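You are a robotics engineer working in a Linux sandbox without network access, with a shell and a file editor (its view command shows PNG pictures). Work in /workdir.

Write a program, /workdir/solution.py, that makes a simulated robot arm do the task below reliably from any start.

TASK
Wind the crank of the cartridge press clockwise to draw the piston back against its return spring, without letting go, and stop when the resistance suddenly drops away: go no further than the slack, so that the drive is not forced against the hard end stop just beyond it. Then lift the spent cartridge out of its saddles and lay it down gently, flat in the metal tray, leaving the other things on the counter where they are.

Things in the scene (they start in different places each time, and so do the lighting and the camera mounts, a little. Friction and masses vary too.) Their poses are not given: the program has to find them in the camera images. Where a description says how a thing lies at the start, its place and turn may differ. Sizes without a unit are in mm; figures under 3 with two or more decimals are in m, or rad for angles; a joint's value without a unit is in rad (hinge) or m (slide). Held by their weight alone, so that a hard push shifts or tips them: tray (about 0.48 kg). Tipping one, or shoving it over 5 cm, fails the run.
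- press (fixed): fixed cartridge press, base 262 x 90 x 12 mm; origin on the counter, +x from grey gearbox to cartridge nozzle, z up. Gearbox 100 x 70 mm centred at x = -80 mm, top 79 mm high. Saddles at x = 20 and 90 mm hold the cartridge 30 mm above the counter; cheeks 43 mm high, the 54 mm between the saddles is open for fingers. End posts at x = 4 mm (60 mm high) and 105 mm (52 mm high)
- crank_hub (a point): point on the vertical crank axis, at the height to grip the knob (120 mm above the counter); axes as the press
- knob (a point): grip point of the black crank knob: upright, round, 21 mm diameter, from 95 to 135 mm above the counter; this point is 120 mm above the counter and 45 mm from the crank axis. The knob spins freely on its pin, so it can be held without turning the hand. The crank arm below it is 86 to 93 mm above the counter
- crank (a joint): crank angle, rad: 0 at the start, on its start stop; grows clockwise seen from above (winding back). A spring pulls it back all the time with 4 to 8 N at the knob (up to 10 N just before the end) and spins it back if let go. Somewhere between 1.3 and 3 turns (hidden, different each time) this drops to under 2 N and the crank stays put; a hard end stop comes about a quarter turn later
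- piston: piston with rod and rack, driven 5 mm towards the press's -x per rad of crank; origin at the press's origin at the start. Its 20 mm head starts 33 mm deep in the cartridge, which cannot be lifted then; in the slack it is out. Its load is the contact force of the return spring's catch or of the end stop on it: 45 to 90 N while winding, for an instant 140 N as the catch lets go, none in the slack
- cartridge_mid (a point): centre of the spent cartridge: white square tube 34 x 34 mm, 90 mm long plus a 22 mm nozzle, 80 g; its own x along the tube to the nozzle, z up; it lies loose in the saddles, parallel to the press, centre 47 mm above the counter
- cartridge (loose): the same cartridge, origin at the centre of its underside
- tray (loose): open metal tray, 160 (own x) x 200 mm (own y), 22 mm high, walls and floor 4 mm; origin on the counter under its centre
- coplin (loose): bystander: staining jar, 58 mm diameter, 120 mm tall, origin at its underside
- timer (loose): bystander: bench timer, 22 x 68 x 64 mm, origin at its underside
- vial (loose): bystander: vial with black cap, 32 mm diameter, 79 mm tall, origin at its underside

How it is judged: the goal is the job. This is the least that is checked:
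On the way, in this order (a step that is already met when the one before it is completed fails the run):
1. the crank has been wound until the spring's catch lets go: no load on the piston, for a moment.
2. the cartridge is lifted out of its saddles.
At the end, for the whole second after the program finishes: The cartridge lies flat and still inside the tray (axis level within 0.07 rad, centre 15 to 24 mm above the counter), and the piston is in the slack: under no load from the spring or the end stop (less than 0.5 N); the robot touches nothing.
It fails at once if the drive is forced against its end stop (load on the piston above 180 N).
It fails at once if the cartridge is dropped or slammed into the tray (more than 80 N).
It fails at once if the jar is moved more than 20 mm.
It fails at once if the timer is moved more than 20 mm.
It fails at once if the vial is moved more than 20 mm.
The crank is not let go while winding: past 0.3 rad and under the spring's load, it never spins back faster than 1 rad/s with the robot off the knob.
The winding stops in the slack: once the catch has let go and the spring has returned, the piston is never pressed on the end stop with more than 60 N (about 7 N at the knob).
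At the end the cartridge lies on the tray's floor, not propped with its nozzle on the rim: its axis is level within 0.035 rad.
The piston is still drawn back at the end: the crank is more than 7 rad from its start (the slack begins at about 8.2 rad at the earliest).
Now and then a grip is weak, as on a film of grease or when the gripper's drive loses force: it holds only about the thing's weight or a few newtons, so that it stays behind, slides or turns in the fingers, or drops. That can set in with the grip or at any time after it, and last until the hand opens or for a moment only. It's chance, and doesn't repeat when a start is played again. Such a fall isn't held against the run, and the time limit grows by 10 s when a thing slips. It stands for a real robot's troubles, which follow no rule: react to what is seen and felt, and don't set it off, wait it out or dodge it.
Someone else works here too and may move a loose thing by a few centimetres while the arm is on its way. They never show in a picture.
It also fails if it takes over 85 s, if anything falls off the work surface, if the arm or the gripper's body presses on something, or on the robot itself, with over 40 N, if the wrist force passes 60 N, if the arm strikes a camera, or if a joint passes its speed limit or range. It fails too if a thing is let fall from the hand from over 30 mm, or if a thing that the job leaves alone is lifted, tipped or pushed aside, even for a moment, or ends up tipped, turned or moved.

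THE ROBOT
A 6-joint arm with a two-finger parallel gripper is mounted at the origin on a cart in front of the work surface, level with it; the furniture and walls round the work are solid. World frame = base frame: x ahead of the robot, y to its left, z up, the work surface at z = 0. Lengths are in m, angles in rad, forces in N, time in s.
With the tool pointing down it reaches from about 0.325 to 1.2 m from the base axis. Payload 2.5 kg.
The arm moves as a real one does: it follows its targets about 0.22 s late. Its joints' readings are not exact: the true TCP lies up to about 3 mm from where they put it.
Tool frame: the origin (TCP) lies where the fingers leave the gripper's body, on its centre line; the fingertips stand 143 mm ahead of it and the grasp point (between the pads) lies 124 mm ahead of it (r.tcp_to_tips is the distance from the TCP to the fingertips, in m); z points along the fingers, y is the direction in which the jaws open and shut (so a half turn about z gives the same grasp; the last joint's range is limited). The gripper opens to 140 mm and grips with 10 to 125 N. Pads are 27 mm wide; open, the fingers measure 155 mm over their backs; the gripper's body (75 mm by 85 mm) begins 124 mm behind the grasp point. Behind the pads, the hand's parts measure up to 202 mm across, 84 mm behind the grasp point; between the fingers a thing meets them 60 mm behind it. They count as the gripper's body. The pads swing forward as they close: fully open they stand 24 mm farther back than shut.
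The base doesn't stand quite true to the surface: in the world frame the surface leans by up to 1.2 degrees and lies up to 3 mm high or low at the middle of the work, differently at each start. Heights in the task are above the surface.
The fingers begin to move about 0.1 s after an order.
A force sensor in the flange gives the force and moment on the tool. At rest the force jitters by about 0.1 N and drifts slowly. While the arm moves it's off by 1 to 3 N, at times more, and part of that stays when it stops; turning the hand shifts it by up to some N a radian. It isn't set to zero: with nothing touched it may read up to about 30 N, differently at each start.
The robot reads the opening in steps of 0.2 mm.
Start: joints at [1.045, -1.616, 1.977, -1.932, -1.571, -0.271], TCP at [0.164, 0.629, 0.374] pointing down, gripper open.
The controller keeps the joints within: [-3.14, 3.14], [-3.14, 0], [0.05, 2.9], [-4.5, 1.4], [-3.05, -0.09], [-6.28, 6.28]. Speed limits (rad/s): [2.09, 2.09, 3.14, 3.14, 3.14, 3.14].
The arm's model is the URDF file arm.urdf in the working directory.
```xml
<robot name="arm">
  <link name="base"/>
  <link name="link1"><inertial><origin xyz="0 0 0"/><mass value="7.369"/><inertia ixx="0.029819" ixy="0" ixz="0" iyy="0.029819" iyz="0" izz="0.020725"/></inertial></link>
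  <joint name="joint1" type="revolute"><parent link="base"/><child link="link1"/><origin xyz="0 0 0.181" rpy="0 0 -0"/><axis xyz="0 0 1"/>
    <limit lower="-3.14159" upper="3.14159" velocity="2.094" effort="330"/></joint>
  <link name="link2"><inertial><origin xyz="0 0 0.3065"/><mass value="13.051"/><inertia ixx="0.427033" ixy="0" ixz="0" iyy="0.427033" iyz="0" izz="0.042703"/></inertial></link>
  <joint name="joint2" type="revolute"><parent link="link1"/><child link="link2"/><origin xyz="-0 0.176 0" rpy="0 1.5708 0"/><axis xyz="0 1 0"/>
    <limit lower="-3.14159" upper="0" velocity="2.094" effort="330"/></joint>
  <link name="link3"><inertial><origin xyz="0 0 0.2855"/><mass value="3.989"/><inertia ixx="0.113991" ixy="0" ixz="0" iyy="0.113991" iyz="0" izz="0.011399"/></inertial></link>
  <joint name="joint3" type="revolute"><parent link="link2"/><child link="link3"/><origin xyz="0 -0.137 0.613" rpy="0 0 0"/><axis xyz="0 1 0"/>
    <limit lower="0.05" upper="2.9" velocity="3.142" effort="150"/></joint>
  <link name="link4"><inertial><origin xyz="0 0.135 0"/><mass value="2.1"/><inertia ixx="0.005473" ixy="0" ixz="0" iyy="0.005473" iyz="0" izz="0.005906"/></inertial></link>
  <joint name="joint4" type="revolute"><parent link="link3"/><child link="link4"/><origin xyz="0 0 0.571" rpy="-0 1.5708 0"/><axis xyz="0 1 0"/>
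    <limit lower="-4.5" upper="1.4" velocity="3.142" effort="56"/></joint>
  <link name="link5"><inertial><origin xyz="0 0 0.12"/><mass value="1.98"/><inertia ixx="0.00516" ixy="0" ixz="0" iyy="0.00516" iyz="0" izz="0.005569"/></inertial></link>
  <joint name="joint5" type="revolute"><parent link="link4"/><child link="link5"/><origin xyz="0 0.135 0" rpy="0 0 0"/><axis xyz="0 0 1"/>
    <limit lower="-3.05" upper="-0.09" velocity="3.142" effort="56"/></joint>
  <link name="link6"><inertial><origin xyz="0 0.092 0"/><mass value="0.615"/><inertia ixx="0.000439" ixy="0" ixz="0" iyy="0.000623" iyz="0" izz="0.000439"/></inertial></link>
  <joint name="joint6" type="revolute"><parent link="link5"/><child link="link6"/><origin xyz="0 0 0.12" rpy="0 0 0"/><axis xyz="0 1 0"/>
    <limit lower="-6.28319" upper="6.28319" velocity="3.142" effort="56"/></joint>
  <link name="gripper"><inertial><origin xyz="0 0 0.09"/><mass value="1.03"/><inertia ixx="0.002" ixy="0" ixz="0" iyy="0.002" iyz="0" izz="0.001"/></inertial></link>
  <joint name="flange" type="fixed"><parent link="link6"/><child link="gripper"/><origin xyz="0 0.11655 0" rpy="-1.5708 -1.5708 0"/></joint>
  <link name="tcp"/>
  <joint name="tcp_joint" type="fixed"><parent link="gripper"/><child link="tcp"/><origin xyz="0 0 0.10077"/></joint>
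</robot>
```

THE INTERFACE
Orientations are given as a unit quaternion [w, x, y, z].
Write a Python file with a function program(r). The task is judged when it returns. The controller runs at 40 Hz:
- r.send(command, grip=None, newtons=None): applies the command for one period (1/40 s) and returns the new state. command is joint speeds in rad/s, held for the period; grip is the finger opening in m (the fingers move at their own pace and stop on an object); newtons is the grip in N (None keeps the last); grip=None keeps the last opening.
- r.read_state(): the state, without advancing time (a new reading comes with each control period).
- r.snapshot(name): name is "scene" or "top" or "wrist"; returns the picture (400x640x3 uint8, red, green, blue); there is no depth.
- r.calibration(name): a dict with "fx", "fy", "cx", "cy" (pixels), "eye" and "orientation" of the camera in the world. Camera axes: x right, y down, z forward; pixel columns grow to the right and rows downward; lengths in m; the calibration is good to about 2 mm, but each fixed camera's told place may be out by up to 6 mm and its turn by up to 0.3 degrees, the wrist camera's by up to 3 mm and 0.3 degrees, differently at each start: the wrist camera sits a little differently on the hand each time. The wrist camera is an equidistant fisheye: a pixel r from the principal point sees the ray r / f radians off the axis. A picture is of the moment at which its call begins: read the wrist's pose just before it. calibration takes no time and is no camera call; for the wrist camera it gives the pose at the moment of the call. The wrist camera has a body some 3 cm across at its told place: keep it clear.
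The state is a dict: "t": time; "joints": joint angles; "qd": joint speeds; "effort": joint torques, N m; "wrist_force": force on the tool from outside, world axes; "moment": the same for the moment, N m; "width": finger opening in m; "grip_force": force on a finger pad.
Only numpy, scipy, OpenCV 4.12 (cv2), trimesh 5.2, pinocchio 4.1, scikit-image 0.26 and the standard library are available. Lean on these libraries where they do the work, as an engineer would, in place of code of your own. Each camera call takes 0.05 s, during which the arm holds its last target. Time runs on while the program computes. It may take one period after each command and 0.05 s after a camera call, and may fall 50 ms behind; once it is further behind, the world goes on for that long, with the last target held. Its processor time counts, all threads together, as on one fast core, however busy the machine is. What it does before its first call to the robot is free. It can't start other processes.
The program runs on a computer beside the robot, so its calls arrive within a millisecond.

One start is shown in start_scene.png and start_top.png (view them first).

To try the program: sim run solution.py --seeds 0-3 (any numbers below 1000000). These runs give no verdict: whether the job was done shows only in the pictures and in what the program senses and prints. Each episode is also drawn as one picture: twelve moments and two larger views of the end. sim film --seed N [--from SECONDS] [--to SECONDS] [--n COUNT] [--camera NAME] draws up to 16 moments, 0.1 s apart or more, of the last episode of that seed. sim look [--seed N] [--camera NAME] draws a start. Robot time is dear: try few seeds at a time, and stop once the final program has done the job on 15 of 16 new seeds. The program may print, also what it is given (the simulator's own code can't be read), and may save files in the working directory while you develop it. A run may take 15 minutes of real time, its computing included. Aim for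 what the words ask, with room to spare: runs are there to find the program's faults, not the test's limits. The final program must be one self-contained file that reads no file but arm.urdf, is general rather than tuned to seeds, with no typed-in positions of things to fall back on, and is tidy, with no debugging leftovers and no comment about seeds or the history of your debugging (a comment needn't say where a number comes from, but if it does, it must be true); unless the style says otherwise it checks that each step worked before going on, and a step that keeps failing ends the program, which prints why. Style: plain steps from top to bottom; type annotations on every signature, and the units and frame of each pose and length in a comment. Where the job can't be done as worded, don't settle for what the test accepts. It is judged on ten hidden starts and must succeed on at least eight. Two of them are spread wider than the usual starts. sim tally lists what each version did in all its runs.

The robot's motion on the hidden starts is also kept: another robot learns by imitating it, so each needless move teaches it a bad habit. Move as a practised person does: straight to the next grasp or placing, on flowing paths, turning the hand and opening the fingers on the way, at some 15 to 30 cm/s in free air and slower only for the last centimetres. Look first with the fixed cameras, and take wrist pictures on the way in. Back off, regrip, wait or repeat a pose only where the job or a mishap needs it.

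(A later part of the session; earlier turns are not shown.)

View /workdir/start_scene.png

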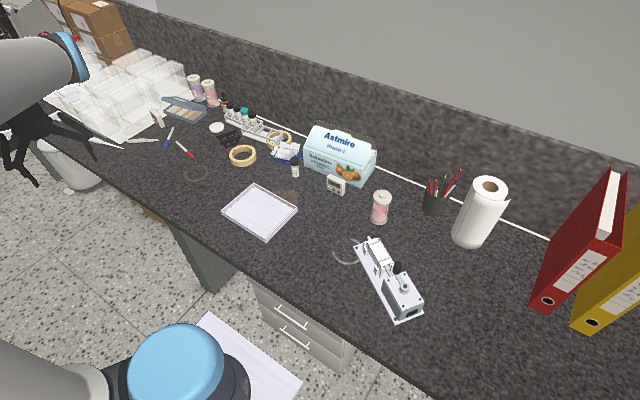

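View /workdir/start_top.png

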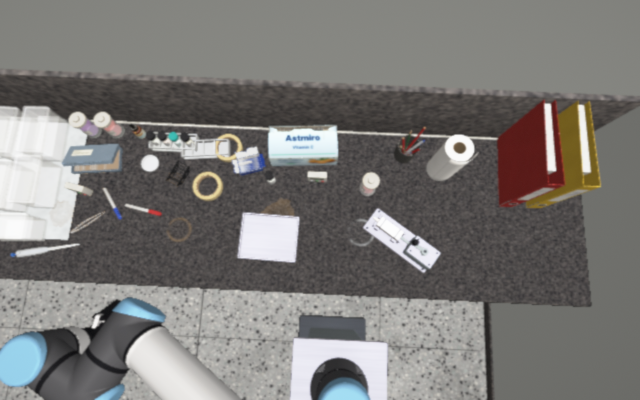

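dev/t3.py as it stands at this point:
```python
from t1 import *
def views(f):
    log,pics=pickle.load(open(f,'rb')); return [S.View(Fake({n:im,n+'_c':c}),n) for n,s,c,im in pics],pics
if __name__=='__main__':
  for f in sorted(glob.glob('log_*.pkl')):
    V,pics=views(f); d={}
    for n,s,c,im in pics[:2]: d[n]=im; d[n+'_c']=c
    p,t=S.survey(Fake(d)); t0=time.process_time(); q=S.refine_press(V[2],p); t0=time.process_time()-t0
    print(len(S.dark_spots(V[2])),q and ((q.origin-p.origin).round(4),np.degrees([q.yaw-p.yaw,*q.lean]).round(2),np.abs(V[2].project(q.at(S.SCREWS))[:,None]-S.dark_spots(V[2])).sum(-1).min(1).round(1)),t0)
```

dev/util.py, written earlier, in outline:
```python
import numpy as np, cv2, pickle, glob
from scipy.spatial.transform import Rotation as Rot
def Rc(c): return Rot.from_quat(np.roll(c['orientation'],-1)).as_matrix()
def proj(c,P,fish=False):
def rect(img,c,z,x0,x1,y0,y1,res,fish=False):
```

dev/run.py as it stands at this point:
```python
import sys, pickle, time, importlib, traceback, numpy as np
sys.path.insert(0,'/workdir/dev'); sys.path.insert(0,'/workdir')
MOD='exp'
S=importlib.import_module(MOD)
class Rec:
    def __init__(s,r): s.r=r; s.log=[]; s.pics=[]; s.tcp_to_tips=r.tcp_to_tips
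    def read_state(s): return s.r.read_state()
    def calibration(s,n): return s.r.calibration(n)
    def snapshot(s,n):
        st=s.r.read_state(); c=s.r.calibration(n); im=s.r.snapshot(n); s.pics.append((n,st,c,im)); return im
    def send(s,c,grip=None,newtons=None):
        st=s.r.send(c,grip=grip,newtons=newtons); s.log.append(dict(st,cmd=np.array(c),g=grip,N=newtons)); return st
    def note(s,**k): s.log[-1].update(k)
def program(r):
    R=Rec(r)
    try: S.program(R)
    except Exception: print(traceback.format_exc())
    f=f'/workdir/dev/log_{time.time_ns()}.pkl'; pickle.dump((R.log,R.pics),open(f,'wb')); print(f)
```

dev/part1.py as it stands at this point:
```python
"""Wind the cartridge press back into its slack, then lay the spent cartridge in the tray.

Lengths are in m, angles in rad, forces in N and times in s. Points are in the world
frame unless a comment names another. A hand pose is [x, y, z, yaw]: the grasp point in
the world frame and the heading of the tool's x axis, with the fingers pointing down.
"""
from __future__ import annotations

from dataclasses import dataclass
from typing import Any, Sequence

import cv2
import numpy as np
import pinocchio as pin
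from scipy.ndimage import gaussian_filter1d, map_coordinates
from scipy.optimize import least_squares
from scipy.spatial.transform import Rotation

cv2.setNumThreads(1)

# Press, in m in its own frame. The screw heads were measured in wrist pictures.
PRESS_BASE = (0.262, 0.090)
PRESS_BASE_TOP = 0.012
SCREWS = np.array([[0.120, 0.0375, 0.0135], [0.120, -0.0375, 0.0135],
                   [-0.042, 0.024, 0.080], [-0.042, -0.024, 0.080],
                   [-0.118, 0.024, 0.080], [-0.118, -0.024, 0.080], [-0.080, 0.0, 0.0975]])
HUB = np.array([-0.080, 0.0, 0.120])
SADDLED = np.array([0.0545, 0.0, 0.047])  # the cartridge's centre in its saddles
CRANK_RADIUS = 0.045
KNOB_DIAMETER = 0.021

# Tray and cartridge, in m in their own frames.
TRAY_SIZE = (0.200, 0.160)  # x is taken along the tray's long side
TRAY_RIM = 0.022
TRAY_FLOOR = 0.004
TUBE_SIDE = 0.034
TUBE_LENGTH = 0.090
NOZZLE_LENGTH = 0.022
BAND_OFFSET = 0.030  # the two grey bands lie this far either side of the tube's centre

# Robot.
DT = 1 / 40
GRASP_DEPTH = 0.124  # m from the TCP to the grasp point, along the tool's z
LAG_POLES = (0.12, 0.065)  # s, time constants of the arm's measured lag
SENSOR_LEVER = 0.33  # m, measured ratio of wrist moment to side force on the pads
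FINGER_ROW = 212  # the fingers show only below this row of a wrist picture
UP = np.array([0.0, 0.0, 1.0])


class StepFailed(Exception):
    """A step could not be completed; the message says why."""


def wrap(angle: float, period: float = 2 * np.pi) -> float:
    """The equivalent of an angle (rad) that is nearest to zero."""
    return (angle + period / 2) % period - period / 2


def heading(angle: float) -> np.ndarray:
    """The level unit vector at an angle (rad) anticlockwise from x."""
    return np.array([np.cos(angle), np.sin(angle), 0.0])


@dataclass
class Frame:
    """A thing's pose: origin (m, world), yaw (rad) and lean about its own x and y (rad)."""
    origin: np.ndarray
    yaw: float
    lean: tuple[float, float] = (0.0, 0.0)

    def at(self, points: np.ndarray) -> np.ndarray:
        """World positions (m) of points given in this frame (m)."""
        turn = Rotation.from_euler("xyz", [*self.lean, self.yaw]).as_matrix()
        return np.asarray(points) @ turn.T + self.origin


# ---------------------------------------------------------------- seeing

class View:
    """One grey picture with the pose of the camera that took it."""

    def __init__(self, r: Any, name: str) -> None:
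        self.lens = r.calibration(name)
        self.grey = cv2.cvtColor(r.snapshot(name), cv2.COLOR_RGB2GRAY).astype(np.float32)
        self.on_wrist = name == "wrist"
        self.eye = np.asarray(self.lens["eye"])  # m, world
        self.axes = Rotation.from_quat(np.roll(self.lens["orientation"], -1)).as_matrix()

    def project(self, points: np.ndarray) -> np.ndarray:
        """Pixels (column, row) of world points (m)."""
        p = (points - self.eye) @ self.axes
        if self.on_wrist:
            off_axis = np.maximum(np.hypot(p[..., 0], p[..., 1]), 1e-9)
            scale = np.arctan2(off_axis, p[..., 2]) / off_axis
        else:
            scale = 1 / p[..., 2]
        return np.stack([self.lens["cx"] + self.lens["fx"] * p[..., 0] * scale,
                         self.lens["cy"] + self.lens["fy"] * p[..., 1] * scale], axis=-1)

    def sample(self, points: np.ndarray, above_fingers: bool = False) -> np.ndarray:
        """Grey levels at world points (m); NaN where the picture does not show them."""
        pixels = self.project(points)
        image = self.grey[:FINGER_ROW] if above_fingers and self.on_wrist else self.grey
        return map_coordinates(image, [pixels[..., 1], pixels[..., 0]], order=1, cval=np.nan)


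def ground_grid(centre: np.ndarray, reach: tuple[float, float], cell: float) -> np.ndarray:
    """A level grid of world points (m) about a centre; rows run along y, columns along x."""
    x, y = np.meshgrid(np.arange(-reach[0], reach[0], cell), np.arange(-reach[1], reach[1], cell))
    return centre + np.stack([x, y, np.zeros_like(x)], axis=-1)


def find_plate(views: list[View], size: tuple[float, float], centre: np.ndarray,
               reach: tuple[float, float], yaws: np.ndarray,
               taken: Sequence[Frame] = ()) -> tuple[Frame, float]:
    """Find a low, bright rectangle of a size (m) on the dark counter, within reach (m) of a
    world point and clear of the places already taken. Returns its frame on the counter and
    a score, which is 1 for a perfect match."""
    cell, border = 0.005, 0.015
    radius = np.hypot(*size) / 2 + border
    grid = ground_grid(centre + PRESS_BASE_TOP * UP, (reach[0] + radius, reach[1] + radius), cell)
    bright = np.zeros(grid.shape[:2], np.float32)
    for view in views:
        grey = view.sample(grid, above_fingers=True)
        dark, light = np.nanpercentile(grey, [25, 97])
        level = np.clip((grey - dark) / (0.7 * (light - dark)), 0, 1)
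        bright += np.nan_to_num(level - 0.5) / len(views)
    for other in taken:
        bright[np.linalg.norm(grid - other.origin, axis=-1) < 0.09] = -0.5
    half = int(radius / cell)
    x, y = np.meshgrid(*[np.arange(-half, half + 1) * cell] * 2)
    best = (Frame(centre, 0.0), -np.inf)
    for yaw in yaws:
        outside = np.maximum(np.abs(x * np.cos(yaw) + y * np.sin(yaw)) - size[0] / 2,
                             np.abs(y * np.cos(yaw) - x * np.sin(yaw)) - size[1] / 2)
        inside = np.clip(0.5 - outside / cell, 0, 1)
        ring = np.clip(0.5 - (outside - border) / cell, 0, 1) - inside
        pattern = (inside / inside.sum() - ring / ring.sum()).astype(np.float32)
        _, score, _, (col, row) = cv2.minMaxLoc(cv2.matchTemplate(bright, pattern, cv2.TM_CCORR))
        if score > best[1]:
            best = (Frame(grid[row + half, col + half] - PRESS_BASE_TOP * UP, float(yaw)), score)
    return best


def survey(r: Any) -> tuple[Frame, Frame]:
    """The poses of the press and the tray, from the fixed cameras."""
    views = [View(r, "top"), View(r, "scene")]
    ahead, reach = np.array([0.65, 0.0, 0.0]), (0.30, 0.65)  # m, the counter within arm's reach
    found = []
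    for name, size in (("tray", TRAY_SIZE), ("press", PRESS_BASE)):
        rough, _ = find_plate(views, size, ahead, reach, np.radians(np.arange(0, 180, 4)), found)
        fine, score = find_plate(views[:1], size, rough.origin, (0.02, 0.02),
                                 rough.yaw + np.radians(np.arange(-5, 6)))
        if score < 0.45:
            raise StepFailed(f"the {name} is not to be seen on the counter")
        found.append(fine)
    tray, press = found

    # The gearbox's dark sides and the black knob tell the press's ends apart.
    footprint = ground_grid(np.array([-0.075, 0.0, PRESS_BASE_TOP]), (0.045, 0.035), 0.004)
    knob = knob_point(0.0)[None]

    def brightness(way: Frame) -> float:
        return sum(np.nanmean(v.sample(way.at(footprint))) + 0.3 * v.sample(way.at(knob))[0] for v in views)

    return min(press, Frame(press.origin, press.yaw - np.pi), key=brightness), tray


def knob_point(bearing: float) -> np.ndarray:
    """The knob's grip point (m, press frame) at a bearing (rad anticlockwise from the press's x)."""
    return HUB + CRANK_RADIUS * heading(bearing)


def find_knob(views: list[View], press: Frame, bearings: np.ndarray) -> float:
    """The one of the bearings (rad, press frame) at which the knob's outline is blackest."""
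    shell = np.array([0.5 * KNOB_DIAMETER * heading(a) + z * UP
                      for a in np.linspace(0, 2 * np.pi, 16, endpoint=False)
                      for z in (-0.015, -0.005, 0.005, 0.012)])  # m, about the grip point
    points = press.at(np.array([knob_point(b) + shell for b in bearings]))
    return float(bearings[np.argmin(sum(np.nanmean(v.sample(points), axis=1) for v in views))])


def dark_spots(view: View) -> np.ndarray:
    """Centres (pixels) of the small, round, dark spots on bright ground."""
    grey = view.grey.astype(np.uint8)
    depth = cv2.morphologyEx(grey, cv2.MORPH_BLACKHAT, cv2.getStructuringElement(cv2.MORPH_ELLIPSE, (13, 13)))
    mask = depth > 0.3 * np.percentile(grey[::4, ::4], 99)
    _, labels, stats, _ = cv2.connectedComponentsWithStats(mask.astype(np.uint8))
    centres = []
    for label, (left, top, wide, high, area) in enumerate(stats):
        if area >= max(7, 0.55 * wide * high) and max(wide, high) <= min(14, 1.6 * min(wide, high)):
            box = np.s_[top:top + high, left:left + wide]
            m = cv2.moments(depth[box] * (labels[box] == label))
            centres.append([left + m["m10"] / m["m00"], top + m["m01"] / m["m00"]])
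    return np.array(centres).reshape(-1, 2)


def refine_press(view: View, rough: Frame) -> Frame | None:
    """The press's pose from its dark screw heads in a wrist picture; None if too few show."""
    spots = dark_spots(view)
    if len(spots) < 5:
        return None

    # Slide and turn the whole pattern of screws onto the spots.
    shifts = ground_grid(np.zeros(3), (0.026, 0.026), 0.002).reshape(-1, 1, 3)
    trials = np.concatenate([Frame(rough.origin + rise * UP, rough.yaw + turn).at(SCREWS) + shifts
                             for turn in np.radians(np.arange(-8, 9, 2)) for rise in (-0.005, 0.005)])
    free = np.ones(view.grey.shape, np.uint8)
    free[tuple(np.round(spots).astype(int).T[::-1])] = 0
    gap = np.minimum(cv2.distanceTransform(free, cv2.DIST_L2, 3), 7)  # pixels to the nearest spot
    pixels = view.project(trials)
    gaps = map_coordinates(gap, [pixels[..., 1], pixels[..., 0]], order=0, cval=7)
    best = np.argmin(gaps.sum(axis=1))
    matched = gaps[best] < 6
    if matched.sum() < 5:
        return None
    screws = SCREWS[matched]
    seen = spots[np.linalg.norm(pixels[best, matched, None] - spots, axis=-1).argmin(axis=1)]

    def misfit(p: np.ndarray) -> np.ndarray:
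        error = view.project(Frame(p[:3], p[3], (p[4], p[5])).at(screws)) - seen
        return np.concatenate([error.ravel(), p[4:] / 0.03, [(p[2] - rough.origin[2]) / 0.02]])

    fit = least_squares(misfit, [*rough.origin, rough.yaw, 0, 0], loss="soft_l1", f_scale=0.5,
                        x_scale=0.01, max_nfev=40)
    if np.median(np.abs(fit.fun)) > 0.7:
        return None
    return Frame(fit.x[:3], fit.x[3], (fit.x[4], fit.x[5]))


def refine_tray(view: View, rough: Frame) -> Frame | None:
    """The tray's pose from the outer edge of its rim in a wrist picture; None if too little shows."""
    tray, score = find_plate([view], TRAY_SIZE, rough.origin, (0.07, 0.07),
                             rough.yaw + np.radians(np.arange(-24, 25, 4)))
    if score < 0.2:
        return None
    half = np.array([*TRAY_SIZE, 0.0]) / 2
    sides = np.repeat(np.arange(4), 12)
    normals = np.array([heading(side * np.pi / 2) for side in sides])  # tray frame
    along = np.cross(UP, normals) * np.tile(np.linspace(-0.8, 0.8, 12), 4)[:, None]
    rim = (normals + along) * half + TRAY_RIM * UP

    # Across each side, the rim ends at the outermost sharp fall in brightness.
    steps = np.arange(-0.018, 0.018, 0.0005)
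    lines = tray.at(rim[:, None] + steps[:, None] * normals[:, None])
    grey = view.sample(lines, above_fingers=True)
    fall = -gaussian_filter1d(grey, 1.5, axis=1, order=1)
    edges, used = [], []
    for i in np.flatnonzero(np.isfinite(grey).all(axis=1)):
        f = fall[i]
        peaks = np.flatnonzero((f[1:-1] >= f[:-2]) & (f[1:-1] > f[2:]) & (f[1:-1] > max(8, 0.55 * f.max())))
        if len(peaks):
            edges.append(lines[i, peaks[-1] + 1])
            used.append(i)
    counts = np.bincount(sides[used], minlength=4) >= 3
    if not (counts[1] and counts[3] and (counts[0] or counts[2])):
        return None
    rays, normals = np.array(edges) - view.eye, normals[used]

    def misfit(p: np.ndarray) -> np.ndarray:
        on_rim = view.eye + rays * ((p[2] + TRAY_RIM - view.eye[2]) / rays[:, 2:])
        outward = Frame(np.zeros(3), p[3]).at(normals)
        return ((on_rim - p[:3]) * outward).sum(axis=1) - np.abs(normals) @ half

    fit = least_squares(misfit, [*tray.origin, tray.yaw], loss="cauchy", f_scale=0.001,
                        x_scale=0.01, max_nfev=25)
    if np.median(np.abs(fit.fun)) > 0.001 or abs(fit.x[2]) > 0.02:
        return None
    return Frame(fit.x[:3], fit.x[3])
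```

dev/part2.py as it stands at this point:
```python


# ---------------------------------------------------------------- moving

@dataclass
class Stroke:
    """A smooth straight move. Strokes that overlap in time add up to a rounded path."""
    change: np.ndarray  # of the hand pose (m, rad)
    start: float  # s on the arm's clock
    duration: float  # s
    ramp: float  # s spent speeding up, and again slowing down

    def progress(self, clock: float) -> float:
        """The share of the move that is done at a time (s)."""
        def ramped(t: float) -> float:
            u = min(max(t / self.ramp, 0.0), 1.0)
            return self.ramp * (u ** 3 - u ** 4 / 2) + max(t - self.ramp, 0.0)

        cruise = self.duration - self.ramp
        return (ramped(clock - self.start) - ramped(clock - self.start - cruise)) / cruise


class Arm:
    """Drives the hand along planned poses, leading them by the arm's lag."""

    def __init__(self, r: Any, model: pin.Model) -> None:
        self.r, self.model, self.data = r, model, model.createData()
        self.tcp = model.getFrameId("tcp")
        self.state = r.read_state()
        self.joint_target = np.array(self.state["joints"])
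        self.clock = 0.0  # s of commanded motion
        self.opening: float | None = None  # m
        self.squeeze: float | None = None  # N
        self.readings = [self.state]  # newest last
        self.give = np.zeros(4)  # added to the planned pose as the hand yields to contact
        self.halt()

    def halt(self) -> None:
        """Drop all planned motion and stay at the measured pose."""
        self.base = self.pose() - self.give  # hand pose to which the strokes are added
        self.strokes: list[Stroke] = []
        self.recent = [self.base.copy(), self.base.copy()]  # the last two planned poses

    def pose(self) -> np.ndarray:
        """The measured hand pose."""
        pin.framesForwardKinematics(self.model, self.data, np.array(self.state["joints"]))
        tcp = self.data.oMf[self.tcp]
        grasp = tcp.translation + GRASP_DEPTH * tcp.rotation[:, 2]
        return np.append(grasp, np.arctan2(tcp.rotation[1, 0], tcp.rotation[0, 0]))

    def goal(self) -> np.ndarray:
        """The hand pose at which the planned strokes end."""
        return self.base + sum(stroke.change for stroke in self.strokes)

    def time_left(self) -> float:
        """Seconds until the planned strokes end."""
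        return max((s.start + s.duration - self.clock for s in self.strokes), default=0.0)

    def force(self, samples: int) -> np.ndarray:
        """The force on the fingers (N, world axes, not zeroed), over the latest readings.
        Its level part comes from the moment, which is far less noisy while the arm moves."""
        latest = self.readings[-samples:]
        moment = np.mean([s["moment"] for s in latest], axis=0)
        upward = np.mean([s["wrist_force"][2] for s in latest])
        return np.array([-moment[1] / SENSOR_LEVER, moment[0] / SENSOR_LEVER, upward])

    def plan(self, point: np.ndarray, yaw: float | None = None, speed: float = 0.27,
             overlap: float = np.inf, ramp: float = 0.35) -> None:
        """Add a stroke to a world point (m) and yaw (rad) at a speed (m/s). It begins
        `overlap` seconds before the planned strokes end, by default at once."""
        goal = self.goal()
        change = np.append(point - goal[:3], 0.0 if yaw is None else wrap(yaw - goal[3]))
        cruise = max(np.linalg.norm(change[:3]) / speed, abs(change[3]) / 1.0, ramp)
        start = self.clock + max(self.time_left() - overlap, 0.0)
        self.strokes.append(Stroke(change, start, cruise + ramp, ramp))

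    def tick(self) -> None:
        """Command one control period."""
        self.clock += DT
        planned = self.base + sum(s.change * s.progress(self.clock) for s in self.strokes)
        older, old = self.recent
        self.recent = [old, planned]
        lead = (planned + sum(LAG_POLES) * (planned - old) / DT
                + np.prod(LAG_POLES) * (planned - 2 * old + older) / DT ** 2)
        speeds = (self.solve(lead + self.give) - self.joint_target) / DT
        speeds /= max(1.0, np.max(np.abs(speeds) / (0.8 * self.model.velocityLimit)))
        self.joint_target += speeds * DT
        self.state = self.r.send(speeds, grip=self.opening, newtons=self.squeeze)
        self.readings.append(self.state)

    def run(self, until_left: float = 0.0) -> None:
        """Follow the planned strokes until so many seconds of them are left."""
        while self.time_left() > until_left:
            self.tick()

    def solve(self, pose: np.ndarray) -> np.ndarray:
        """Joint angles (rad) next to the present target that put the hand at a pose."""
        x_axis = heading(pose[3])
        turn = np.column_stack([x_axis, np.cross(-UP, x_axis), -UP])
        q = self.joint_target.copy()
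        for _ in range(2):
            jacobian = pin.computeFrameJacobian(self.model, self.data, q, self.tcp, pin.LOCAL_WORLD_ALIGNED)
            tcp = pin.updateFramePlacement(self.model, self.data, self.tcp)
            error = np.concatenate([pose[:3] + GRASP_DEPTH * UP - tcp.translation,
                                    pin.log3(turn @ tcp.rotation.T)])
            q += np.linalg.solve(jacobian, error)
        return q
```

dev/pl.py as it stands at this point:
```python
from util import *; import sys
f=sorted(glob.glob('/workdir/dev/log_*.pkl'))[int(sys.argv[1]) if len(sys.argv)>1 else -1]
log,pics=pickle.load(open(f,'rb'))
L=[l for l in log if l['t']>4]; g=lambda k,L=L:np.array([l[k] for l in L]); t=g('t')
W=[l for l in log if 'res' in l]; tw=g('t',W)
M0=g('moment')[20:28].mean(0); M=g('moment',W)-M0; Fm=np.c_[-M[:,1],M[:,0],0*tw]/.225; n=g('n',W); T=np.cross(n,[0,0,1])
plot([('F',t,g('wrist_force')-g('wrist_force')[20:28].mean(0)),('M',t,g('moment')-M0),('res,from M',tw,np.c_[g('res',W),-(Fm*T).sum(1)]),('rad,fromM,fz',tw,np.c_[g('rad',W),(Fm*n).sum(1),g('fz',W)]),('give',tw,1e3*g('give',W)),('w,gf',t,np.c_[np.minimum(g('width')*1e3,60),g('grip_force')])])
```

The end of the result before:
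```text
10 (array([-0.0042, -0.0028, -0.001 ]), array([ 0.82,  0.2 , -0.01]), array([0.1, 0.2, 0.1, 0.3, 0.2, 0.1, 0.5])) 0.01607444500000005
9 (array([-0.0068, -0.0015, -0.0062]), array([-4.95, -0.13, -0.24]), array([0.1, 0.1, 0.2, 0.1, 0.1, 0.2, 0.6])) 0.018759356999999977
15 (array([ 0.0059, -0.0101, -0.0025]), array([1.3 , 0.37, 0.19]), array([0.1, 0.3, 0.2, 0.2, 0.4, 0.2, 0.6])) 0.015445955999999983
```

```bash
cd /workdir/dev; python - <<'E'
from t3 import *
F=sorted(glob.glob('log_*.pkl'))
log,pics=pickle.load(open(F[-1],'rb'))
for l in log:
    if 3.9<l['t']<4.7 or 11.6<l['t']<11.8: print(round(l['t'],3),l['wrist_force'].round(1),l['moment'].round(2),round(l['grip_force'],1),l['width'],l['cmd'].round(2))
for f in F:
    V,pics=views(f); d={}
    for n,s,c,im in pics[:2]: d[n]=im; d[n+'_c']=c
    p,t=S.survey(Fake(d)); q=S.refine_press(V[2],p)
    for P in ([.055,0,.064],[.055,.035,.012],[.055,-.035,.012],[-.08,.025,.079],[-.115,0,.079]):
        u=V[2].project(q.at(np.array(P))).astype(int); print(pics[2][3][u[1]-2:u[1]+3,u[0]-2:u[0]+3].mean((0,1)).round(1),end=' ')
    print()
E
```

```text
3.925 [ 2.  -3.4 -4. ] [-0.07 -0.05 -0.03] 0.0 0.054988 [-0.    0.02  0.01 -0.03 -0.   -0.01]
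3.95 [ 1.8 -3.7 -4.7] [-0.07 -0.05 -0.01] 0.0 0.054988 [-0.  0.  0. -0. -0. -0.]
3.975 [ 2.  -3.1 -4.4] [-0.08 -0.05 -0.03] 0.0 0.054988 [ 0.   -0.02 -0.01  0.02  0.    0.01]
4.0 [ 2.5 -3.2 -4. ] [-0.08 -0.06 -0.02] 0.0 0.054988 [ 0.01 -0.03 -0.01  0.05  0.    0.02]
4.025 [ 1.8 -3.2 -3.8] [-0.09 -0.06 -0.02] 0.0 0.054988 [ 0.01 -0.05 -0.02  0.07  0.    0.02]
4.05 [ 2.8 -2.8 -3.4] [-0.09 -0.06 -0.02] 0.0 0.054988 [ 0.01 -0.05 -0.02  0.08  0.    0.03]
4.075 [ 2.8 -3.  -3.8] [-0.09 -0.06 -0.02] 0.0 0.054988 [ 0.01 -0.06 -0.03  0.08  0.    0.03]
4.1 [ 2.6 -3.2 -3.9] [-0.08 -0.05 -0.01] 0.0 0.054988 [ 0.01 -0.05 -0.02  0.08  0.    0.03]
4.125 [ 2.8 -3.5 -3.6] [-0.08 -0.04 -0.02] 0.0 0.054988 [ 0.01 -0.04 -0.02  0.06  0.    0.02]
4.15 [ 3.1 -3.4 -3.3] [-0.08 -0.05 -0.04] 0.0 0.054988 [ 0.01 -0.03 -0.01  0.04  0.    0.02]
4.175 [ 2.9 -3.3 -3.2] [-0.08 -0.04 -0.01] 0.0 0.054988 [ 0.   -0.01 -0.    0.01  0.    0.  ]
4.2 [ 2.8 -3.4 -3.1] [-0.06 -0.04 -0.02] 0.0 0.054988 [-0.    0.02  0.01 -0.03 -0.   -0.01]
4.225 [ 2.9 -3.3 -3.3] [-0.07 -0.04 -0.01] 0.0 0.054988 [-0.01  0.03  0.01 -0.04 -0.   -0.02]
4.25 [ 2.8 -3.5 -3.1] [-0.07 -0.05 -0.02] 0.0 0.054988 [-0.  0.  0. -0. -0. -0.]
4.275 [ 2.9 -3.2 -3.1] [-0.07 -0.04 -0.02] 0.0 0.051027 [ 0. -0.  0.  0.  0.  0.]
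4.3 [ 2.7 -3.1 -3. ] [-0.07 -0.05 -0.04] 0.0 0.045202 [0. 0. 0. 0. 0. 0.]
4.325 [ 2.7 -3.2 -3.1] [-0.07 -0.04 -0.03] 0.0 0.038911 [-0. -0. -0.  0. -0. -0.]
4.35 [ 2.6 -3.  -2.9] [-0.07 -0.06 -0.02] 0.0 0.03262 [ 0.  0. -0. -0.  0.  0.]
4.375 [ 2.8 -3.1 -3. ] [-0.07 -0.04 -0.03] 0.0 0.026328999999999998 [ 0. -0. -0.  0.  0.  0.]
4.4 [17.  10.1  0.7] [ 4.35 -5.09 -0.08] 10.5 0.020504 [ 0. -0. -0.  0.  0.  0.]
4.425 [10.8  3.6 -4.9] [ 2.44 -2.58 -0.05] 17.2 0.020038 [ 0.  0. -0.  0.  0.  0.]
4.45 [10.5  2.9 -5.9] [ 2.07 -2.72 -0.04] 17.3 0.020038 [ 0.01  0.01 -0.01  0.    0.    0.01]
4.475 [11.2  2.9 -5.5] [ 2.05 -2.87 -0.06] 17.3 0.020038 [ 0.  0. -0. -0.  0.  0.]
4.5 [11.   2.9 -5.3] [ 2.01 -2.76 -0.04] 17.3 0.020038 [ 0.  0. -0. -0.  0.  0.]
4.525 [11.   2.8 -5.5] [ 1.98 -2.7  -0.04] 17.3 0.020038 [ 0.  0. -0. -0.  0.  0.]
4.55 [10.5  2.6 -5.4] [ 1.92 -2.62 -0.04] 17.3 0.020038 [ 0.  0. -0. -0.  0.  0.]
4.575 [10.5  2.4 -5.1] [ 1.87 -2.51 -0.04] 17.3 0.020038 [ 0.  0. -0. -0.  0.  0.]
4.6 [10.1  2.1 -5. ] [ 1.8  -2.4  -0.04] 17.3 0.020038 [ 0.  0. -0. -0.  0.  0.]
4.625 [ 9.6  1.9 -4.6] [ 1.73 -2.25 -0.04] 17.4 0.020038 [ 0.  0. -0. -0.  0.  0.]
4.65 [ 9.1  1.5 -4.1] [ 1.66 -2.09 -0.03] 17.4 0.020038 [ 0.  0. -0. -0.  0.  0.]
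4.675 [6.3 2.3 0.9] [ 1.89 -1.09 -0.04] 56.4 0.018407 [ 0.02  0.02 -0.02  0.    0.    0.02]
11.625 [ 2.8 -3.  -4.5] [-0.01  0.   -0.04] 0.0 0.022368 [-0. -0.  0.  0.  0.  0.]
11.65 [ 3.1 -3.4 -3.1] [-0.06 -0.05 -0.02] 0.0 0.028193 [0. 0. 0. 0. 0. 0.]
11.675 [ 3.2 -3.6 -3.2] [-0.07 -0.05 -0.03] 0.0 0.034484 [0. 0. 0. 0. 0. 0.]
11.7 [ 3.  -3.5 -3.2] [-0.06 -0.05 -0.02] 0.0 0.040076 [-0. -0.  0.  0.  0.  0.]
11.725 [ 3.  -3.5 -3.1] [-0.09 -0.04 -0.04] 0.0 0.041707 [ 0.   -0.01 -0.01  0.02 -0.    0.  ]
11.75 [ 3.2 -3.2 -3.2] [-0.07 -0.05 -0.03] 0.0 0.04194 [ 0.   -0.06 -0.05  0.12  0.    0.  ]
11.775 [ 3.2 -3.2 -3.5] [-0.07 -0.04 -0.02] 0.0 0.04194 [ 0.   -0.09 -0.08  0.17  0.    0.  ]
[239.8 240.  236.9] [238.5 238.6 238.5] [240.9 240.  239.6] [229.9 227.8 227. ] [231.2 229.4 228.8] 
[246. 246. 245.] [227.5 231.3 235.6] [226.8 230.6 234.9] [209.7 214.  214.2] [232.7 236.1 236.1] 
[244.3 244.  235. ] [225.5 232.9 225.6] [223.4 230.6 223. ] [225.  232.  225.1] [225.3 231.6 223.4]
```

```bash
cd /workdir/dev; python - <<'E'
s=open('part1.py').read()
s=s.replace("np.radians(np.arange(-8, 9, 2))","np.radians(np.arange(-12, 13, 2))")
a=s.index("def find_knob"); b=s.index("def dark_spots")
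s=s[:a]+'''def find_knob(view: View, press: Frame) -> float | None:
    """The bearing (rad, press frame) of the knob on its start stop; None if it is not there."""
    bearings = np.radians(np.arange(-30, 30.1, 0.5))
    shell = np.array([0.5 * KNOB_DIAMETER * heading(a) + z * UP
                      for a in np.linspace(0, 2 * np.pi, 16, endpoint=False)
                      for z in (-0.015, -0.005, 0.005, 0.012)])  # m, about the grip point
    grey = view.sample(press.at(knob_point(bearings)[:, None] + shell)).mean(axis=1)
    if not grey.min() < 0.55 * grey.max():
        return None
    return float(bearings[grey < grey.min() + 0.15 * np.ptp(grey)].mean())


'''+s[b:]
s=s.replace('''def heading(angle: float) -> np.ndarray:
    """The level unit vector at an angle (rad) anticlockwise from x."""
    return np.array([np.cos(angle), np.sin(angle), 0.0])''','''def heading(angle: float | np.ndarray) -> np.ndarray:
    """The level unit vector at an angle (rad) anticlockwise from x."""
    return np.stack([np.cos(angle), np.sin(angle), np.zeros_like(angle, float)], axis=-1)''')
s=s.replace("def knob_point(bearing: float)","def knob_point(bearing: float | np.ndarray)")
s=s.replace("normals = np.array([heading(side * np.pi / 2) for side in sides])","normals = heading(sides * np.pi / 2)")
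s=s.replace('''        return np.asarray(points) @ turn.T + self.origin
''','''        return np.asarray(points) @ turn.T + self.origin

    def outside(self, points: np.ndarray, size: tuple[float, float]) -> np.ndarray:
        """How far (m) world points lie outside a level rectangle of a size (m) centred here."""
        along = (points - self.origin) @ heading(self.yaw + np.array([0, np.pi / 2])).T
        return (np.abs(along) - np.array(size) / 2).max(axis=-1)
''')
s+='''

def find_cartridge(view: View, around: Frame, reach: float, rises: Sequence[float],
                   turns: Sequence[float]) -> Frame | None:
    """Find the lying cartridge in a wrist picture by its two grey bands with plain white
    between them. Searches within reach (m) of a frame at the tube's centre, and at the given
    rises (m) and turns (rad) from it. Returns that frame as found, or None."""
    cell = 0.001  # so that the filter sizes below are in mm
    band = round(BAND_OFFSET / cell)
    white = np.percentile(view.grey[::4, ::4], 99)
    half = round(reach / cell) + 50
    best, best_score = None, 0.06
    for rise in rises:
        top = around.origin + (rise + TUBE_SIDE / 2) * UP
        plan = np.nan_to_num(view.sample(ground_grid(top, (half * cell, half * cell), cell))) / white
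        for yaw in around.yaw + np.asarray(turns):
            # Turn the picture so that the tube would lie along its rows.
            turn = cv2.getRotationMatrix2D((half, half), np.degrees(yaw), 1.0)
            image = cv2.warpAffine(plan.astype(np.float32), turn, plan.shape)
            strip = cv2.blur(image, (1, 9))
            line = np.minimum(np.roll(strip, 4, axis=1), np.roll(strip, -4, axis=1)) - strip
            line = cv2.dilate(line, np.ones((1, 3)))
            whole = np.minimum(cv2.erode(line, np.ones((21, 1))), 0.25) + 0.3 * cv2.blur(line, (3, 27))
            middle = np.ones((24, 48))
            darkest = cv2.erode(image, middle)
            score = (np.minimum(np.roll(whole, band, axis=1), np.roll(whole, -band, axis=1))
                     + 0.1 * (np.roll(whole, band, axis=1) + np.roll(whole, -band, axis=1))
                     - np.maximum(cv2.dilate(image, middle) - darkest - 0.05, 0)
                     - np.maximum(0.7 - darkest, 0))
            _, peak, _, (col, row) = cv2.minMaxLoc(score[45:-45, 45:-45])
            if peak > best_score:
                offset = np.array([col + 45 - half, row + 45 - half, 0]) * cell
                best, best_score = Frame(Frame(around.origin + rise * UP, yaw).at(offset), float(yaw)), peak
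    print('cart',best,best_score)
    return best


def band_marks(view: View, hand: np.ndarray, hold: float) -> np.ndarray:
    """Where the held cartridge's two bands show along the tool's x axis (m). `hold` is the
    height (m) of the grasp point above the tube's centre."""
    grid = ground_grid((TUBE_SIDE / 2 - hold) * UP, (0.040, 0.008), 0.0005)  # hand frame
    profile = view.sample(Frame(hand[:3], hand[3]).at(grid)).mean(axis=0)
    dips = gaussian_filter1d(profile, 2.0, order=2)
    x = grid[0, :, 0]
    return np.array([x[side][np.argmax(dips[side])] for side in (x < 0, x > 0)])
'''
open('part1.py','w').write(s)

s=open('part2.py').read()
s=s.replace('''    def pose(self)''','''    def brake(self, duration: float = 0.25) -> None:
        """Replace the planned motion with a smooth stop that lasts a duration (s)."""
        older, old = self.recent
        change = (old - older) / DT * duration
        self.base = old - change / 2
        self.strokes = [Stroke(change, self.clock - duration, 2 * duration, duration)]

    def pose(self)''')
s=s.replace('''    def plan(self''','''    def holds(self, size: float) -> bool:
        """Whether the fingers are closed on something of about a size (m)."""
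        return abs(self.state["width"] - size) < 0.007

    def plan(self''')
s=s.replace('''    def solve(''','''    def wait(self, duration: float) -> None:
        """Keep commanding for a duration (s)."""
        for _ in range(round(duration / DT)):
            self.tick()

    def solve(''')
s=s.replace('''        self.readings.append(self.state)
''','''        self.readings.append(self.state)
        if np.linalg.norm(self.state["wrist_force"] - self.readings[0]["wrist_force"]) > MAX_FORCE:
            raise StepFailed("the hand has run into something")
''')
open('part2.py','w').write(s)
s=open('part1.py').read()
s=s.replace("FINGER_ROW =","TIP_REACH = 0.019  # m from the grasp point to the fingertips\nYIELD = 0.0003  # m/s per N with which the hand gives way to the knob\nMAX_FORCE = 50.0  # N on the wrist at which the program gives up\nFINGER_ROW =")
s=s.replace("UP = np.array([0.0, 0.0, 1.0])\n","""UP = np.array([0.0, 0.0, 1.0])

# The job.
OPENING = 0.056  # m between the fingers on the way to a grasp
WIND_SPEED = 2.4  # rad/s
SLACK_RANGE = (7.5, 20.5)  # rad of winding within which the slack must begin
HOLD = 0.009  # m from the tube's centre up to the grasp point: keeps the tips off the tray
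CARRY_HEIGHT = 0.150  # m, grasp point above the counter: the load clears timer, vial and jar
ATTEMPTS = 4
""")
open('part1.py','w').write(s)
E
cat > part3.py <<'E'


# ---------------------------------------------------------------- the crank

def reach_knob(arm: Arm, press: Frame) -> tuple[Frame, float]:
    """Bring the open fingers round the knob, measuring the press on the way in.
    Returns the press's pose and the knob's bearing (rad, press frame)."""
    arm.opening = OPENING
    knob = press.at(knob_point(0.0))
    arm.plan(knob + 0.11 * UP, press.yaw, ramp=0.5, overlap=0.3)
    arm.plan(knob + 0.045 * UP, speed=0.16, overlap=0.6)
    arm.run(until_left=0.35)
    for _ in range(ATTEMPTS):
        view = View(arm.r, "wrist")
        measured = refine_press(view, press)
        bearing = find_knob(view, measured) if measured else None
        if bearing is not None:
            arm.plan(measured.at(knob_point(bearing)), measured.yaw, speed=0.12)
            arm.run()
            return measured, bearing
        arm.wait(0.35)
    raise StepFailed("the press and its knob could not be made out from close by")


def grip_knob(arm: Arm) -> np.ndarray:
    """Close softly on the knob while the hand centres itself on it, then grip firmly.
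    Returns the force reading (N, world axes) of the untouched hand."""
    arm.squeeze, arm.opening = 15.0, 0.034
    arm.wait(0.125)
    zero = arm.force(3)
    for _ in range(round(1.0 / DT)):
        arm.opening = max(arm.opening - 0.07 * DT, 0.0)
        arm.give[:3] += YIELD * DT * (arm.force(2) - zero)
        arm.tick()
        if arm.opening < KNOB_DIAMETER - 0.012:
            break
    arm.squeeze, arm.opening = 50.0, 0.0
    return zero


def wind(arm: Arm, press: Frame, bearing: float, zero: np.ndarray) -> bool:
    """Lead the knob clockwise from a bearing (rad, press frame) until its resistance drops away,
    and stop there. `zero` is the untouched force reading (N). False if the knob was lost."""
    arm.base, arm.strokes = arm.goal(), []
    wound, pace = 0.0, 0.0  # rad; share of the way up the speed ramp
    resistance: list[float] = []  # N against the winding
    strain = 0.0  # N across the knob's path
    spring = None  # N, the resistance before it dropped
    while True:
        if spring is None and strain < 22:
            pace = min(pace + DT / 0.5, 1.0)
        else:
            pace = max(pace - DT / 0.3, 0.0)
        speed = WIND_SPEED * pace ** 2 * (3 - 2 * pace)
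        wound += speed * DT
        arm.base[:3] = press.at(knob_point(bearing - wound))
        arm.tick()
        if not arm.holds(KNOB_DIAMETER):
            return False

        # Give way across the path, and feel the resistance along it.
        force = arm.force(1) - zero
        backward = heading(press.yaw + bearing - wound + 0.035 * speed + np.pi / 2)
        resistance.append(force @ backward)
        across = force - resistance[-1] * backward
        strain = np.linalg.norm(across)
        arm.give[:3] += YIELD * DT * across
        arm.r.note(th=wound,res=resistance[-1],rad=force@np.cross(backward,UP),fz=force[2],give=arm.give.copy())

        now = np.mean(resistance[-3:])
        if now > 25 or wound > SLACK_RANGE[1] or len(resistance) * DT > 20:
            raise StepFailed("the crank is blocked, or its resistance never dropped")
        if spring is None:
            before = np.median(resistance[-30:])
            if wound > SLACK_RANGE[0] and now < min(0.6 * before, 3.5):
                spring = before
        elif pace == 0:
            if now < 0.7 * spring:
                print(f"slack reached after {wound:.1f} rad; resistance fell from {spring:.1f} to {now:.1f} N")
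                return True
            spring = None  # the spring still pulls: only the grip gave for a moment


def let_go_of_knob(arm: Arm) -> None:
    """Open the fingers a little and start to rise from the knob."""
    arm.brake()
    arm.opening = 0.042
    arm.wait(0.15)
    arm.plan(arm.goal()[:3] + 0.04 * UP, speed=0.15)
    arm.run(until_left=0.4)


# ---------------------------------------------------------------- the cartridge

def feel_down(arm: Arm, point: np.ndarray, speed: float, touch: float) -> bool:
    """Creep on from the planned strokes to a world point (m) at a speed (m/s).
    Stops, and returns True, when the hand is pushed up by `touch` N."""
    fast_until = arm.clock + arm.time_left()
    arm.plan(point, speed=speed, overlap=0.2, ramp=0.2)
    zero = arm.force(6)[2]
    while arm.time_left() > 0:
        arm.tick()
        push = arm.force(1)[2] - zero
        if push > (touch if arm.clock > fast_until + 0.1 else max(touch, 7.0)):
            arm.halt()
            return True
        if push < 0.6 * touch or arm.clock < fast_until:
            zero += (0.2 if arm.clock < fast_until else 0.05) * push
    return False


def reach_saddled_cartridge(arm: Arm, press: Frame) -> None:
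    """Bring the open fingers down on either side of the cartridge, between the saddles."""
    grasp = press.at(SADDLED) + HOLD * UP
    arm.plan(np.append(grasp[:2], arm.goal()[2]), press.yaw)
    arm.run(until_left=0.45)
    arm.opening = OPENING
    arm.plan(grasp, speed=0.18, overlap=0.4)
    arm.run(until_left=0.05)


def reach_fallen_cartridge(arm: Arm, cartridge: Frame, press: Frame, tray: Frame) -> float:
    """Bring the open fingers down on either side of the cartridge, wherever it lies.
    Returns the height (m) of the grasp point above the tube's centre."""
    yaw = arm.goal()[3] + wrap(cartridge.yaw - arm.goal()[3], np.pi)
    arm.plan(np.append(cartridge.origin[:2], press.origin[2] + CARRY_HEIGHT), yaw, speed=0.2)
    arm.run()
    cartridge = find_cartridge(View(arm.r, "wrist"), Frame(cartridge.origin, yaw), 0.02,
                               np.arange(-0.012, 0.013, 0.004), np.radians(np.arange(-8, 9, 2))) or cartridge
    yaw += wrap(cartridge.yaw - yaw, np.pi)

    # Keep the fingertips above whatever lies under the path of the closing jaws.
    jaws = Frame(cartridge.origin, yaw).at(ground_grid(np.zeros(3), (0.018, 0.044), 0.002))
    in_tray = tray.outside(jaws, TRAY_SIZE)
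    floor = min(press.origin[2], tray.origin[2])
    if (in_tray < 0).any():
        floor = tray.origin[2] + (TRAY_RIM if (in_tray > -TRAY_FLOOR).any() else TRAY_FLOOR)
    if (press.outside(jaws, PRESS_BASE) < 0).any():
        floor = max(floor, press.origin[2] + PRESS_BASE_TOP)
    grasp = np.append(cartridge.origin[:2], max(cartridge.origin[2] + HOLD, floor + TIP_REACH + 0.002))

    arm.plan(grasp + 0.034 * UP, yaw, speed=0.15)
    if feel_down(arm, grasp, speed=0.04, touch=5.0):
        arm.plan(arm.goal()[:3] + 0.004 * UP, ramp=0.15)
        arm.run()
    return arm.goal()[2] - cartridge.origin[2]


def carry(arm: Arm, until_left: float) -> bool:
    """Follow the planned strokes until so many seconds are left. False if the cartridge is lost."""
    while arm.time_left() > until_left and arm.holds(TUBE_SIDE):
        arm.tick()
    return arm.holds(TUBE_SIDE)


def over_tray(arm: Arm, tray: Frame, height: float, speed: float = 0.27, overlap: float = np.inf) -> None:
    """Plan a stroke to a height (m) above the tray's centre, with the hand along its long side."""
    yaw = arm.goal()[3] + wrap(tray.yaw - arm.goal()[3], np.pi)
    arm.plan(tray.origin + height * UP, yaw, speed, overlap)


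def move_to_tray(arm: Arm, tray: Frame, hold: float) -> tuple[Frame, bool]:
    """Grip the cartridge `hold` m above its centre, lift it, and set it down in the tray.
    Returns the tray's latest pose, and whether the cartridge arrived in the hand."""
    arm.squeeze, arm.opening = 30.0, 0.0
    arm.wait(0.3)
    if not arm.holds(TUBE_SIDE):
        return tray, False
    marks = band_marks(View(arm.r, "wrist"), arm.pose(), hold)

    # Straight up out of the saddles, and on in one arc.
    arm.plan(np.append(arm.goal()[:2], tray.origin[2] + CARRY_HEIGHT), speed=0.18)
    over_tray(arm, tray, CARRY_HEIGHT, overlap=0.4)
    if not carry(arm, until_left=0.45):
        return tray, False

    # The tray may have been moved, and the cartridge may have shifted in the fingers.
    view = View(arm.r, "wrist")
    tray = refine_tray(view, tray) or tray
    shifted = np.abs(band_marks(view, arm.pose(), hold) - marks).max() > 0.0016
    print(tray,marks,band_marks(view, arm.pose(), hold))
    rest = TRAY_FLOOR + TUBE_SIDE / 2 + hold  # m, grasp point above the counter at touchdown
    over_tray(arm, tray, rest + 0.05, speed=0.2, overlap=0.4)
    if not carry(arm, until_left=0.4):
        return tray, False
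    view = View(arm.r, "wrist")
    measured = refine_tray(view, tray)
    if measured is None:
        raise StepFailed("the tray could not be made out below the hand")
    tray = measured
    shifted |= np.abs(band_marks(view, arm.pose(), hold) - marks).max() > 0.0016
    print(tray,band_marks(view, arm.pose(), hold))

    # A cartridge that has shifted touches early, and is pressed flat before it is let go.
    margin, speed, touch = (0.04, 0.025, 7.0) if shifted else (0.006, 0.015, 2.0)
    over_tray(arm, tray, rest + margin, speed=0.12)
    touched = feel_down(arm, tray.origin + (rest - 0.012) * UP, speed, touch)
    print('touch',touched,shifted,arm.pose()[2]-tray.origin[2]-rest,arm.state['t'])
    return tray, True


def lies_in_tray(cartridge: Frame, tray: Frame) -> bool:
    """Whether the cartridge is down on the tray's floor, with room for its nozzle at either end."""
    tip, end, side = TUBE_LENGTH / 2 + NOZZLE_LENGTH, TUBE_LENGTH / 2, TUBE_SIDE / 2
    outline = np.array([[tip, 0, 0], [-tip, 0, 0]] + [[x, y, 0] for x in (-end, end) for y in (-side, side)])
    inside = (tray.outside(cartridge.at(outline), TRAY_SIZE) < -TRAY_FLOOR - 0.003).all()
    return inside and cartridge.origin[2] - tray.origin[2] < TRAY_FLOOR + side + 0.012


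def release(arm: Arm, tray: Frame, hold: float) -> bool:
    """Let go, rise clear, and see whether the cartridge lies in the tray as it was put."""
    hand = arm.goal()
    arm.opening = OPENING
    arm.wait(0.2)
    arm.plan(hand[:3] + 0.07 * UP, speed=0.18)
    arm.run()
    expected = Frame(np.append(hand[:2], tray.origin[2] + TRAY_FLOOR + TUBE_SIDE / 2), hand[3])
    cartridge = find_cartridge(View(arm.r, "wrist"), expected, 0.025, (-0.005, 0.0, 0.005),
                               np.radians([-4, 0, 4]))
    return cartridge is not None and lies_in_tray(cartridge, tray)


def look_for_cartridge(arm: Arm, tray: Frame) -> tuple[Frame, Frame]:
    """Rise to where the wrist camera overlooks the place at which the cartridge left the hand.
    Returns the poses of the cartridge's centre and of the tray."""
    lost = np.append(arm.pose()[:2], tray.origin[2] + TUBE_SIDE / 2)
    arm.brake()
    arm.opening = OPENING
    arm.run()
    yaw = arm.goal()[3]
    for height, back in ((0.16, 0.04), (0.24, 0.09), (0.24, -0.03)):  # m, of the grasp point
        arm.plan(np.append(arm.goal()[:2], lost[2] + height), speed=0.2)
        arm.plan(lost + height * UP - back * heading(yaw), speed=0.2, overlap=0.45)
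        arm.run()
        view = View(arm.r, "wrist")
        tray = refine_tray(view, tray) or tray
        cartridge = find_cartridge(view, Frame(lost, yaw), height, (0.002, 0.016, 0.030, 0.044),
                                   np.radians(np.arange(-90, 90, 5)))
        if cartridge is not None:
            return cartridge, tray
    raise StepFailed("the cartridge left the hand and could not be found")


# ---------------------------------------------------------------- the job

def do_job(arm: Arm) -> None:
    """All the steps, in order."""
    press, tray = survey(arm.r)

    for _ in range(ATTEMPTS):
        press, bearing = reach_knob(arm, press)
        zero = grip_knob(arm)
        in_slack = wind(arm, press, bearing, zero)
        let_go_of_knob(arm)
        if in_slack:
            break
        print("the knob slipped out of the fingers; starting again")
    else:
        raise StepFailed("the knob kept slipping out of the fingers")

    reach_saddled_cartridge(arm, press)
    hold = HOLD
    for _ in range(ATTEMPTS):
        tray, arrived = move_to_tray(arm, tray, hold)
        if arrived and release(arm, tray, hold):
            return
        print("the cartridge is not where it should be; looking for it")
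        cartridge, tray = look_for_cartridge(arm, tray)
        if lies_in_tray(cartridge, tray):
            return
        hold = reach_fallen_cartridge(arm, cartridge, press, tray)
    raise StepFailed("the cartridge kept slipping out of the fingers")


def program(r: Any) -> None:
    """Do the job, or stop and say why it could not be done."""
    arm = Arm(r, pin.buildModelFromUrdf("arm.urdf"))
    try:
        do_job(arm)
    except StepFailed as failure:
        print(f"stopped: {failure}")
    else:
        print("done: the cartridge lies in the tray")
E
cat > pl.py <<'E'
from util import *; import sys
f=sorted(glob.glob('/workdir/dev/log_*.pkl'))[int(sys.argv[1]) if len(sys.argv)>1 else -1]
log,pics=pickle.load(open(f,'rb'))
import pinocchio as pin
M=pin.buildModelFromUrdf('/workdir/arm.urdf'); D=M.createData(); F=M.getFrameId('tcp')
def fk(q): pin.framesForwardKinematics(M,D,q); T=D.oMf[F]; return T.translation+0.124*T.rotation[:,2]
g=lambda k,L=log:np.array([l[k] for l in L]); t=g('t'); P=np.array([fk(q) for q in g('joints')])
plot([('F',t,g('wrist_force')-g('wrist_force')[0]),('M',t,g('moment')-g('moment')[0]),('speed,z',t,np.c_[np.linalg.norm(np.gradient(P,t,axis=0),axis=1),P[:,2]]),('cmd',t,g('cmd')[:,:4]),('w,gf',t,np.c_[np.minimum(g('width')*1e3,60),g('grip_force')])])
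E
cat part1.py part2.py part3.py > exp.py; cd ..; sim run dev/run.py --seeds 2-5
```

```text
seed 2: ran (18.35 s)
  peaks (forces smoothed over 0.04 s; joint_speed as a share of its limit): {'wrist_N': 16.52, 'joint_speed': 0.28}; upsets: ['tray was moved 19 mm at 14.0 s']
  printed:
    slack reached after 12.5 rad; resistance fell from 8.9 to 0.3 N
    Frame(origin=array([0.51652927, 0.3261879 , 0.0027175 ]), yaw=np.float64(1.6574751096480864), lean=(0.0, 0.0)) [-0.033   0.0285] [-0.033   0.0285]
    Frame(origin=array([0.51730935, 0.32478414, 0.00224037]), yaw=np.float64(1.6553171483258837), lean=(0.0, 0.0)) [-0.033   0.0285]
    touch True False -0.004251313436820524 16.05
    cart Frame(origin=array([0.51718411, 0.32576818, 0.02324037]), yaw=1.6553166395512078, lean=(0.0, 0.0)) 0.41555148363113403
    done: the cartridge lies in the tray
    /workdir/dev/log_1799214714542000063.pkl
seed 3: ran (21.4 s)
  peaks (forces smoothed over 0.04 s; joint_speed as a share of its limit): {'wrist_N': 16.81, 'joint_speed': 0.3}; upsets: ['tray was moved 25 mm at 1.2 s']
  printed:
    slack reached after 17.6 rad; resistance fell from 10.8 to -0.1 N
    Frame(origin=array([ 0.43335999,  0.3886032 , -0.00332719]), yaw=np.float64(1.8508809930369432), lean=(0.0, 0.0)) [-0.033   0.0285] [-0.033   0.0285]
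    Frame(origin=array([ 0.43391482,  0.3888807 , -0.00319457]), yaw=np.float64(1.852163506785329), lean=(0.0, 0.0)) [-0.033  0.029]
    touch True False -0.0033679705013132354 19.1
    cart Frame(origin=array([0.4305282 , 0.3901901 , 0.02280543]), yaw=1.7823488719581972, lean=(0.0, 0.0)) 0.3321044445037842
    done: the cartridge lies in the tray
    /workdir/dev/log_1799214715967746543.pkl
seed 4: ran (18.65 s)
  peaks (forces smoothed over 0.04 s; joint_speed as a share of its limit): {'wrist_N': 23.33, 'joint_speed': 0.3}
  printed:
    slack reached after 12.4 rad; resistance fell from 8.8 to 0.6 N
    Frame(origin=array([0.49261218, 0.36188141, 0.00185758]), yaw=np.float64(1.501998567969959), lean=(0.0, 0.0)) [-0.032   0.0295] [-0.032   0.0295]
    Frame(origin=array([0.49315737, 0.36219608, 0.000962  ]), yaw=np.float64(1.5030598406006597), lean=(0.0, 0.0)) [-0.032   0.0295]
    touch True False -0.0033753863846207703 16.35
    cart Frame(origin=array([0.49433059, 0.36413787, 0.026962  ]), yaw=1.5030676295582364, lean=(0.0, 0.0)) 0.3490988314151764
    done: the cartridge lies in the tray
    /workdir/dev/log_1799214714309690317.pkl
seed 5: ran (20.75 s)
  peaks (forces smoothed over 0.04 s; joint_speed as a share of its limit): {'wrist_N': 19.68, 'joint_speed': 0.3}
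  printed:
    slack reached after 17.9 rad; resistance fell from 9.6 to 0.4 N
    Frame(origin=array([0.45405219, 0.40458286, 0.0042778 ]), yaw=np.float64(1.7840488500372955), lean=(0.0, 0.0)) [-0.033  0.028] [-0.033   0.0285]
    Frame(origin=array([0.4540901 , 0.40445461, 0.00511212]), yaw=np.float64(1.7824222487996046), lean=(0.0, 0.0)) [-0.033   0.0285]
    touch True False -0.0050940063418009884 18.45
    cart Frame(origin=array([0.45307218, 0.40422574, 0.02611212]), yaw=1.7824190919186158, lean=(0.0, 0.0)) 0.16016407310962677
    done: the cartridge lies in the tray
    /workdir/dev/log_1799214715504053101.pkl
seed 2 drawn, picture: /workdir/pics/film_22_2.png
seed 3 drawn, picture: /workdir/pics/film_22_3.png
seed 4 drawn, picture: /workdir/pics/film_22_4.png
seed 5 drawn, picture: /workdir/pics/film_22_5.png
4 run
```

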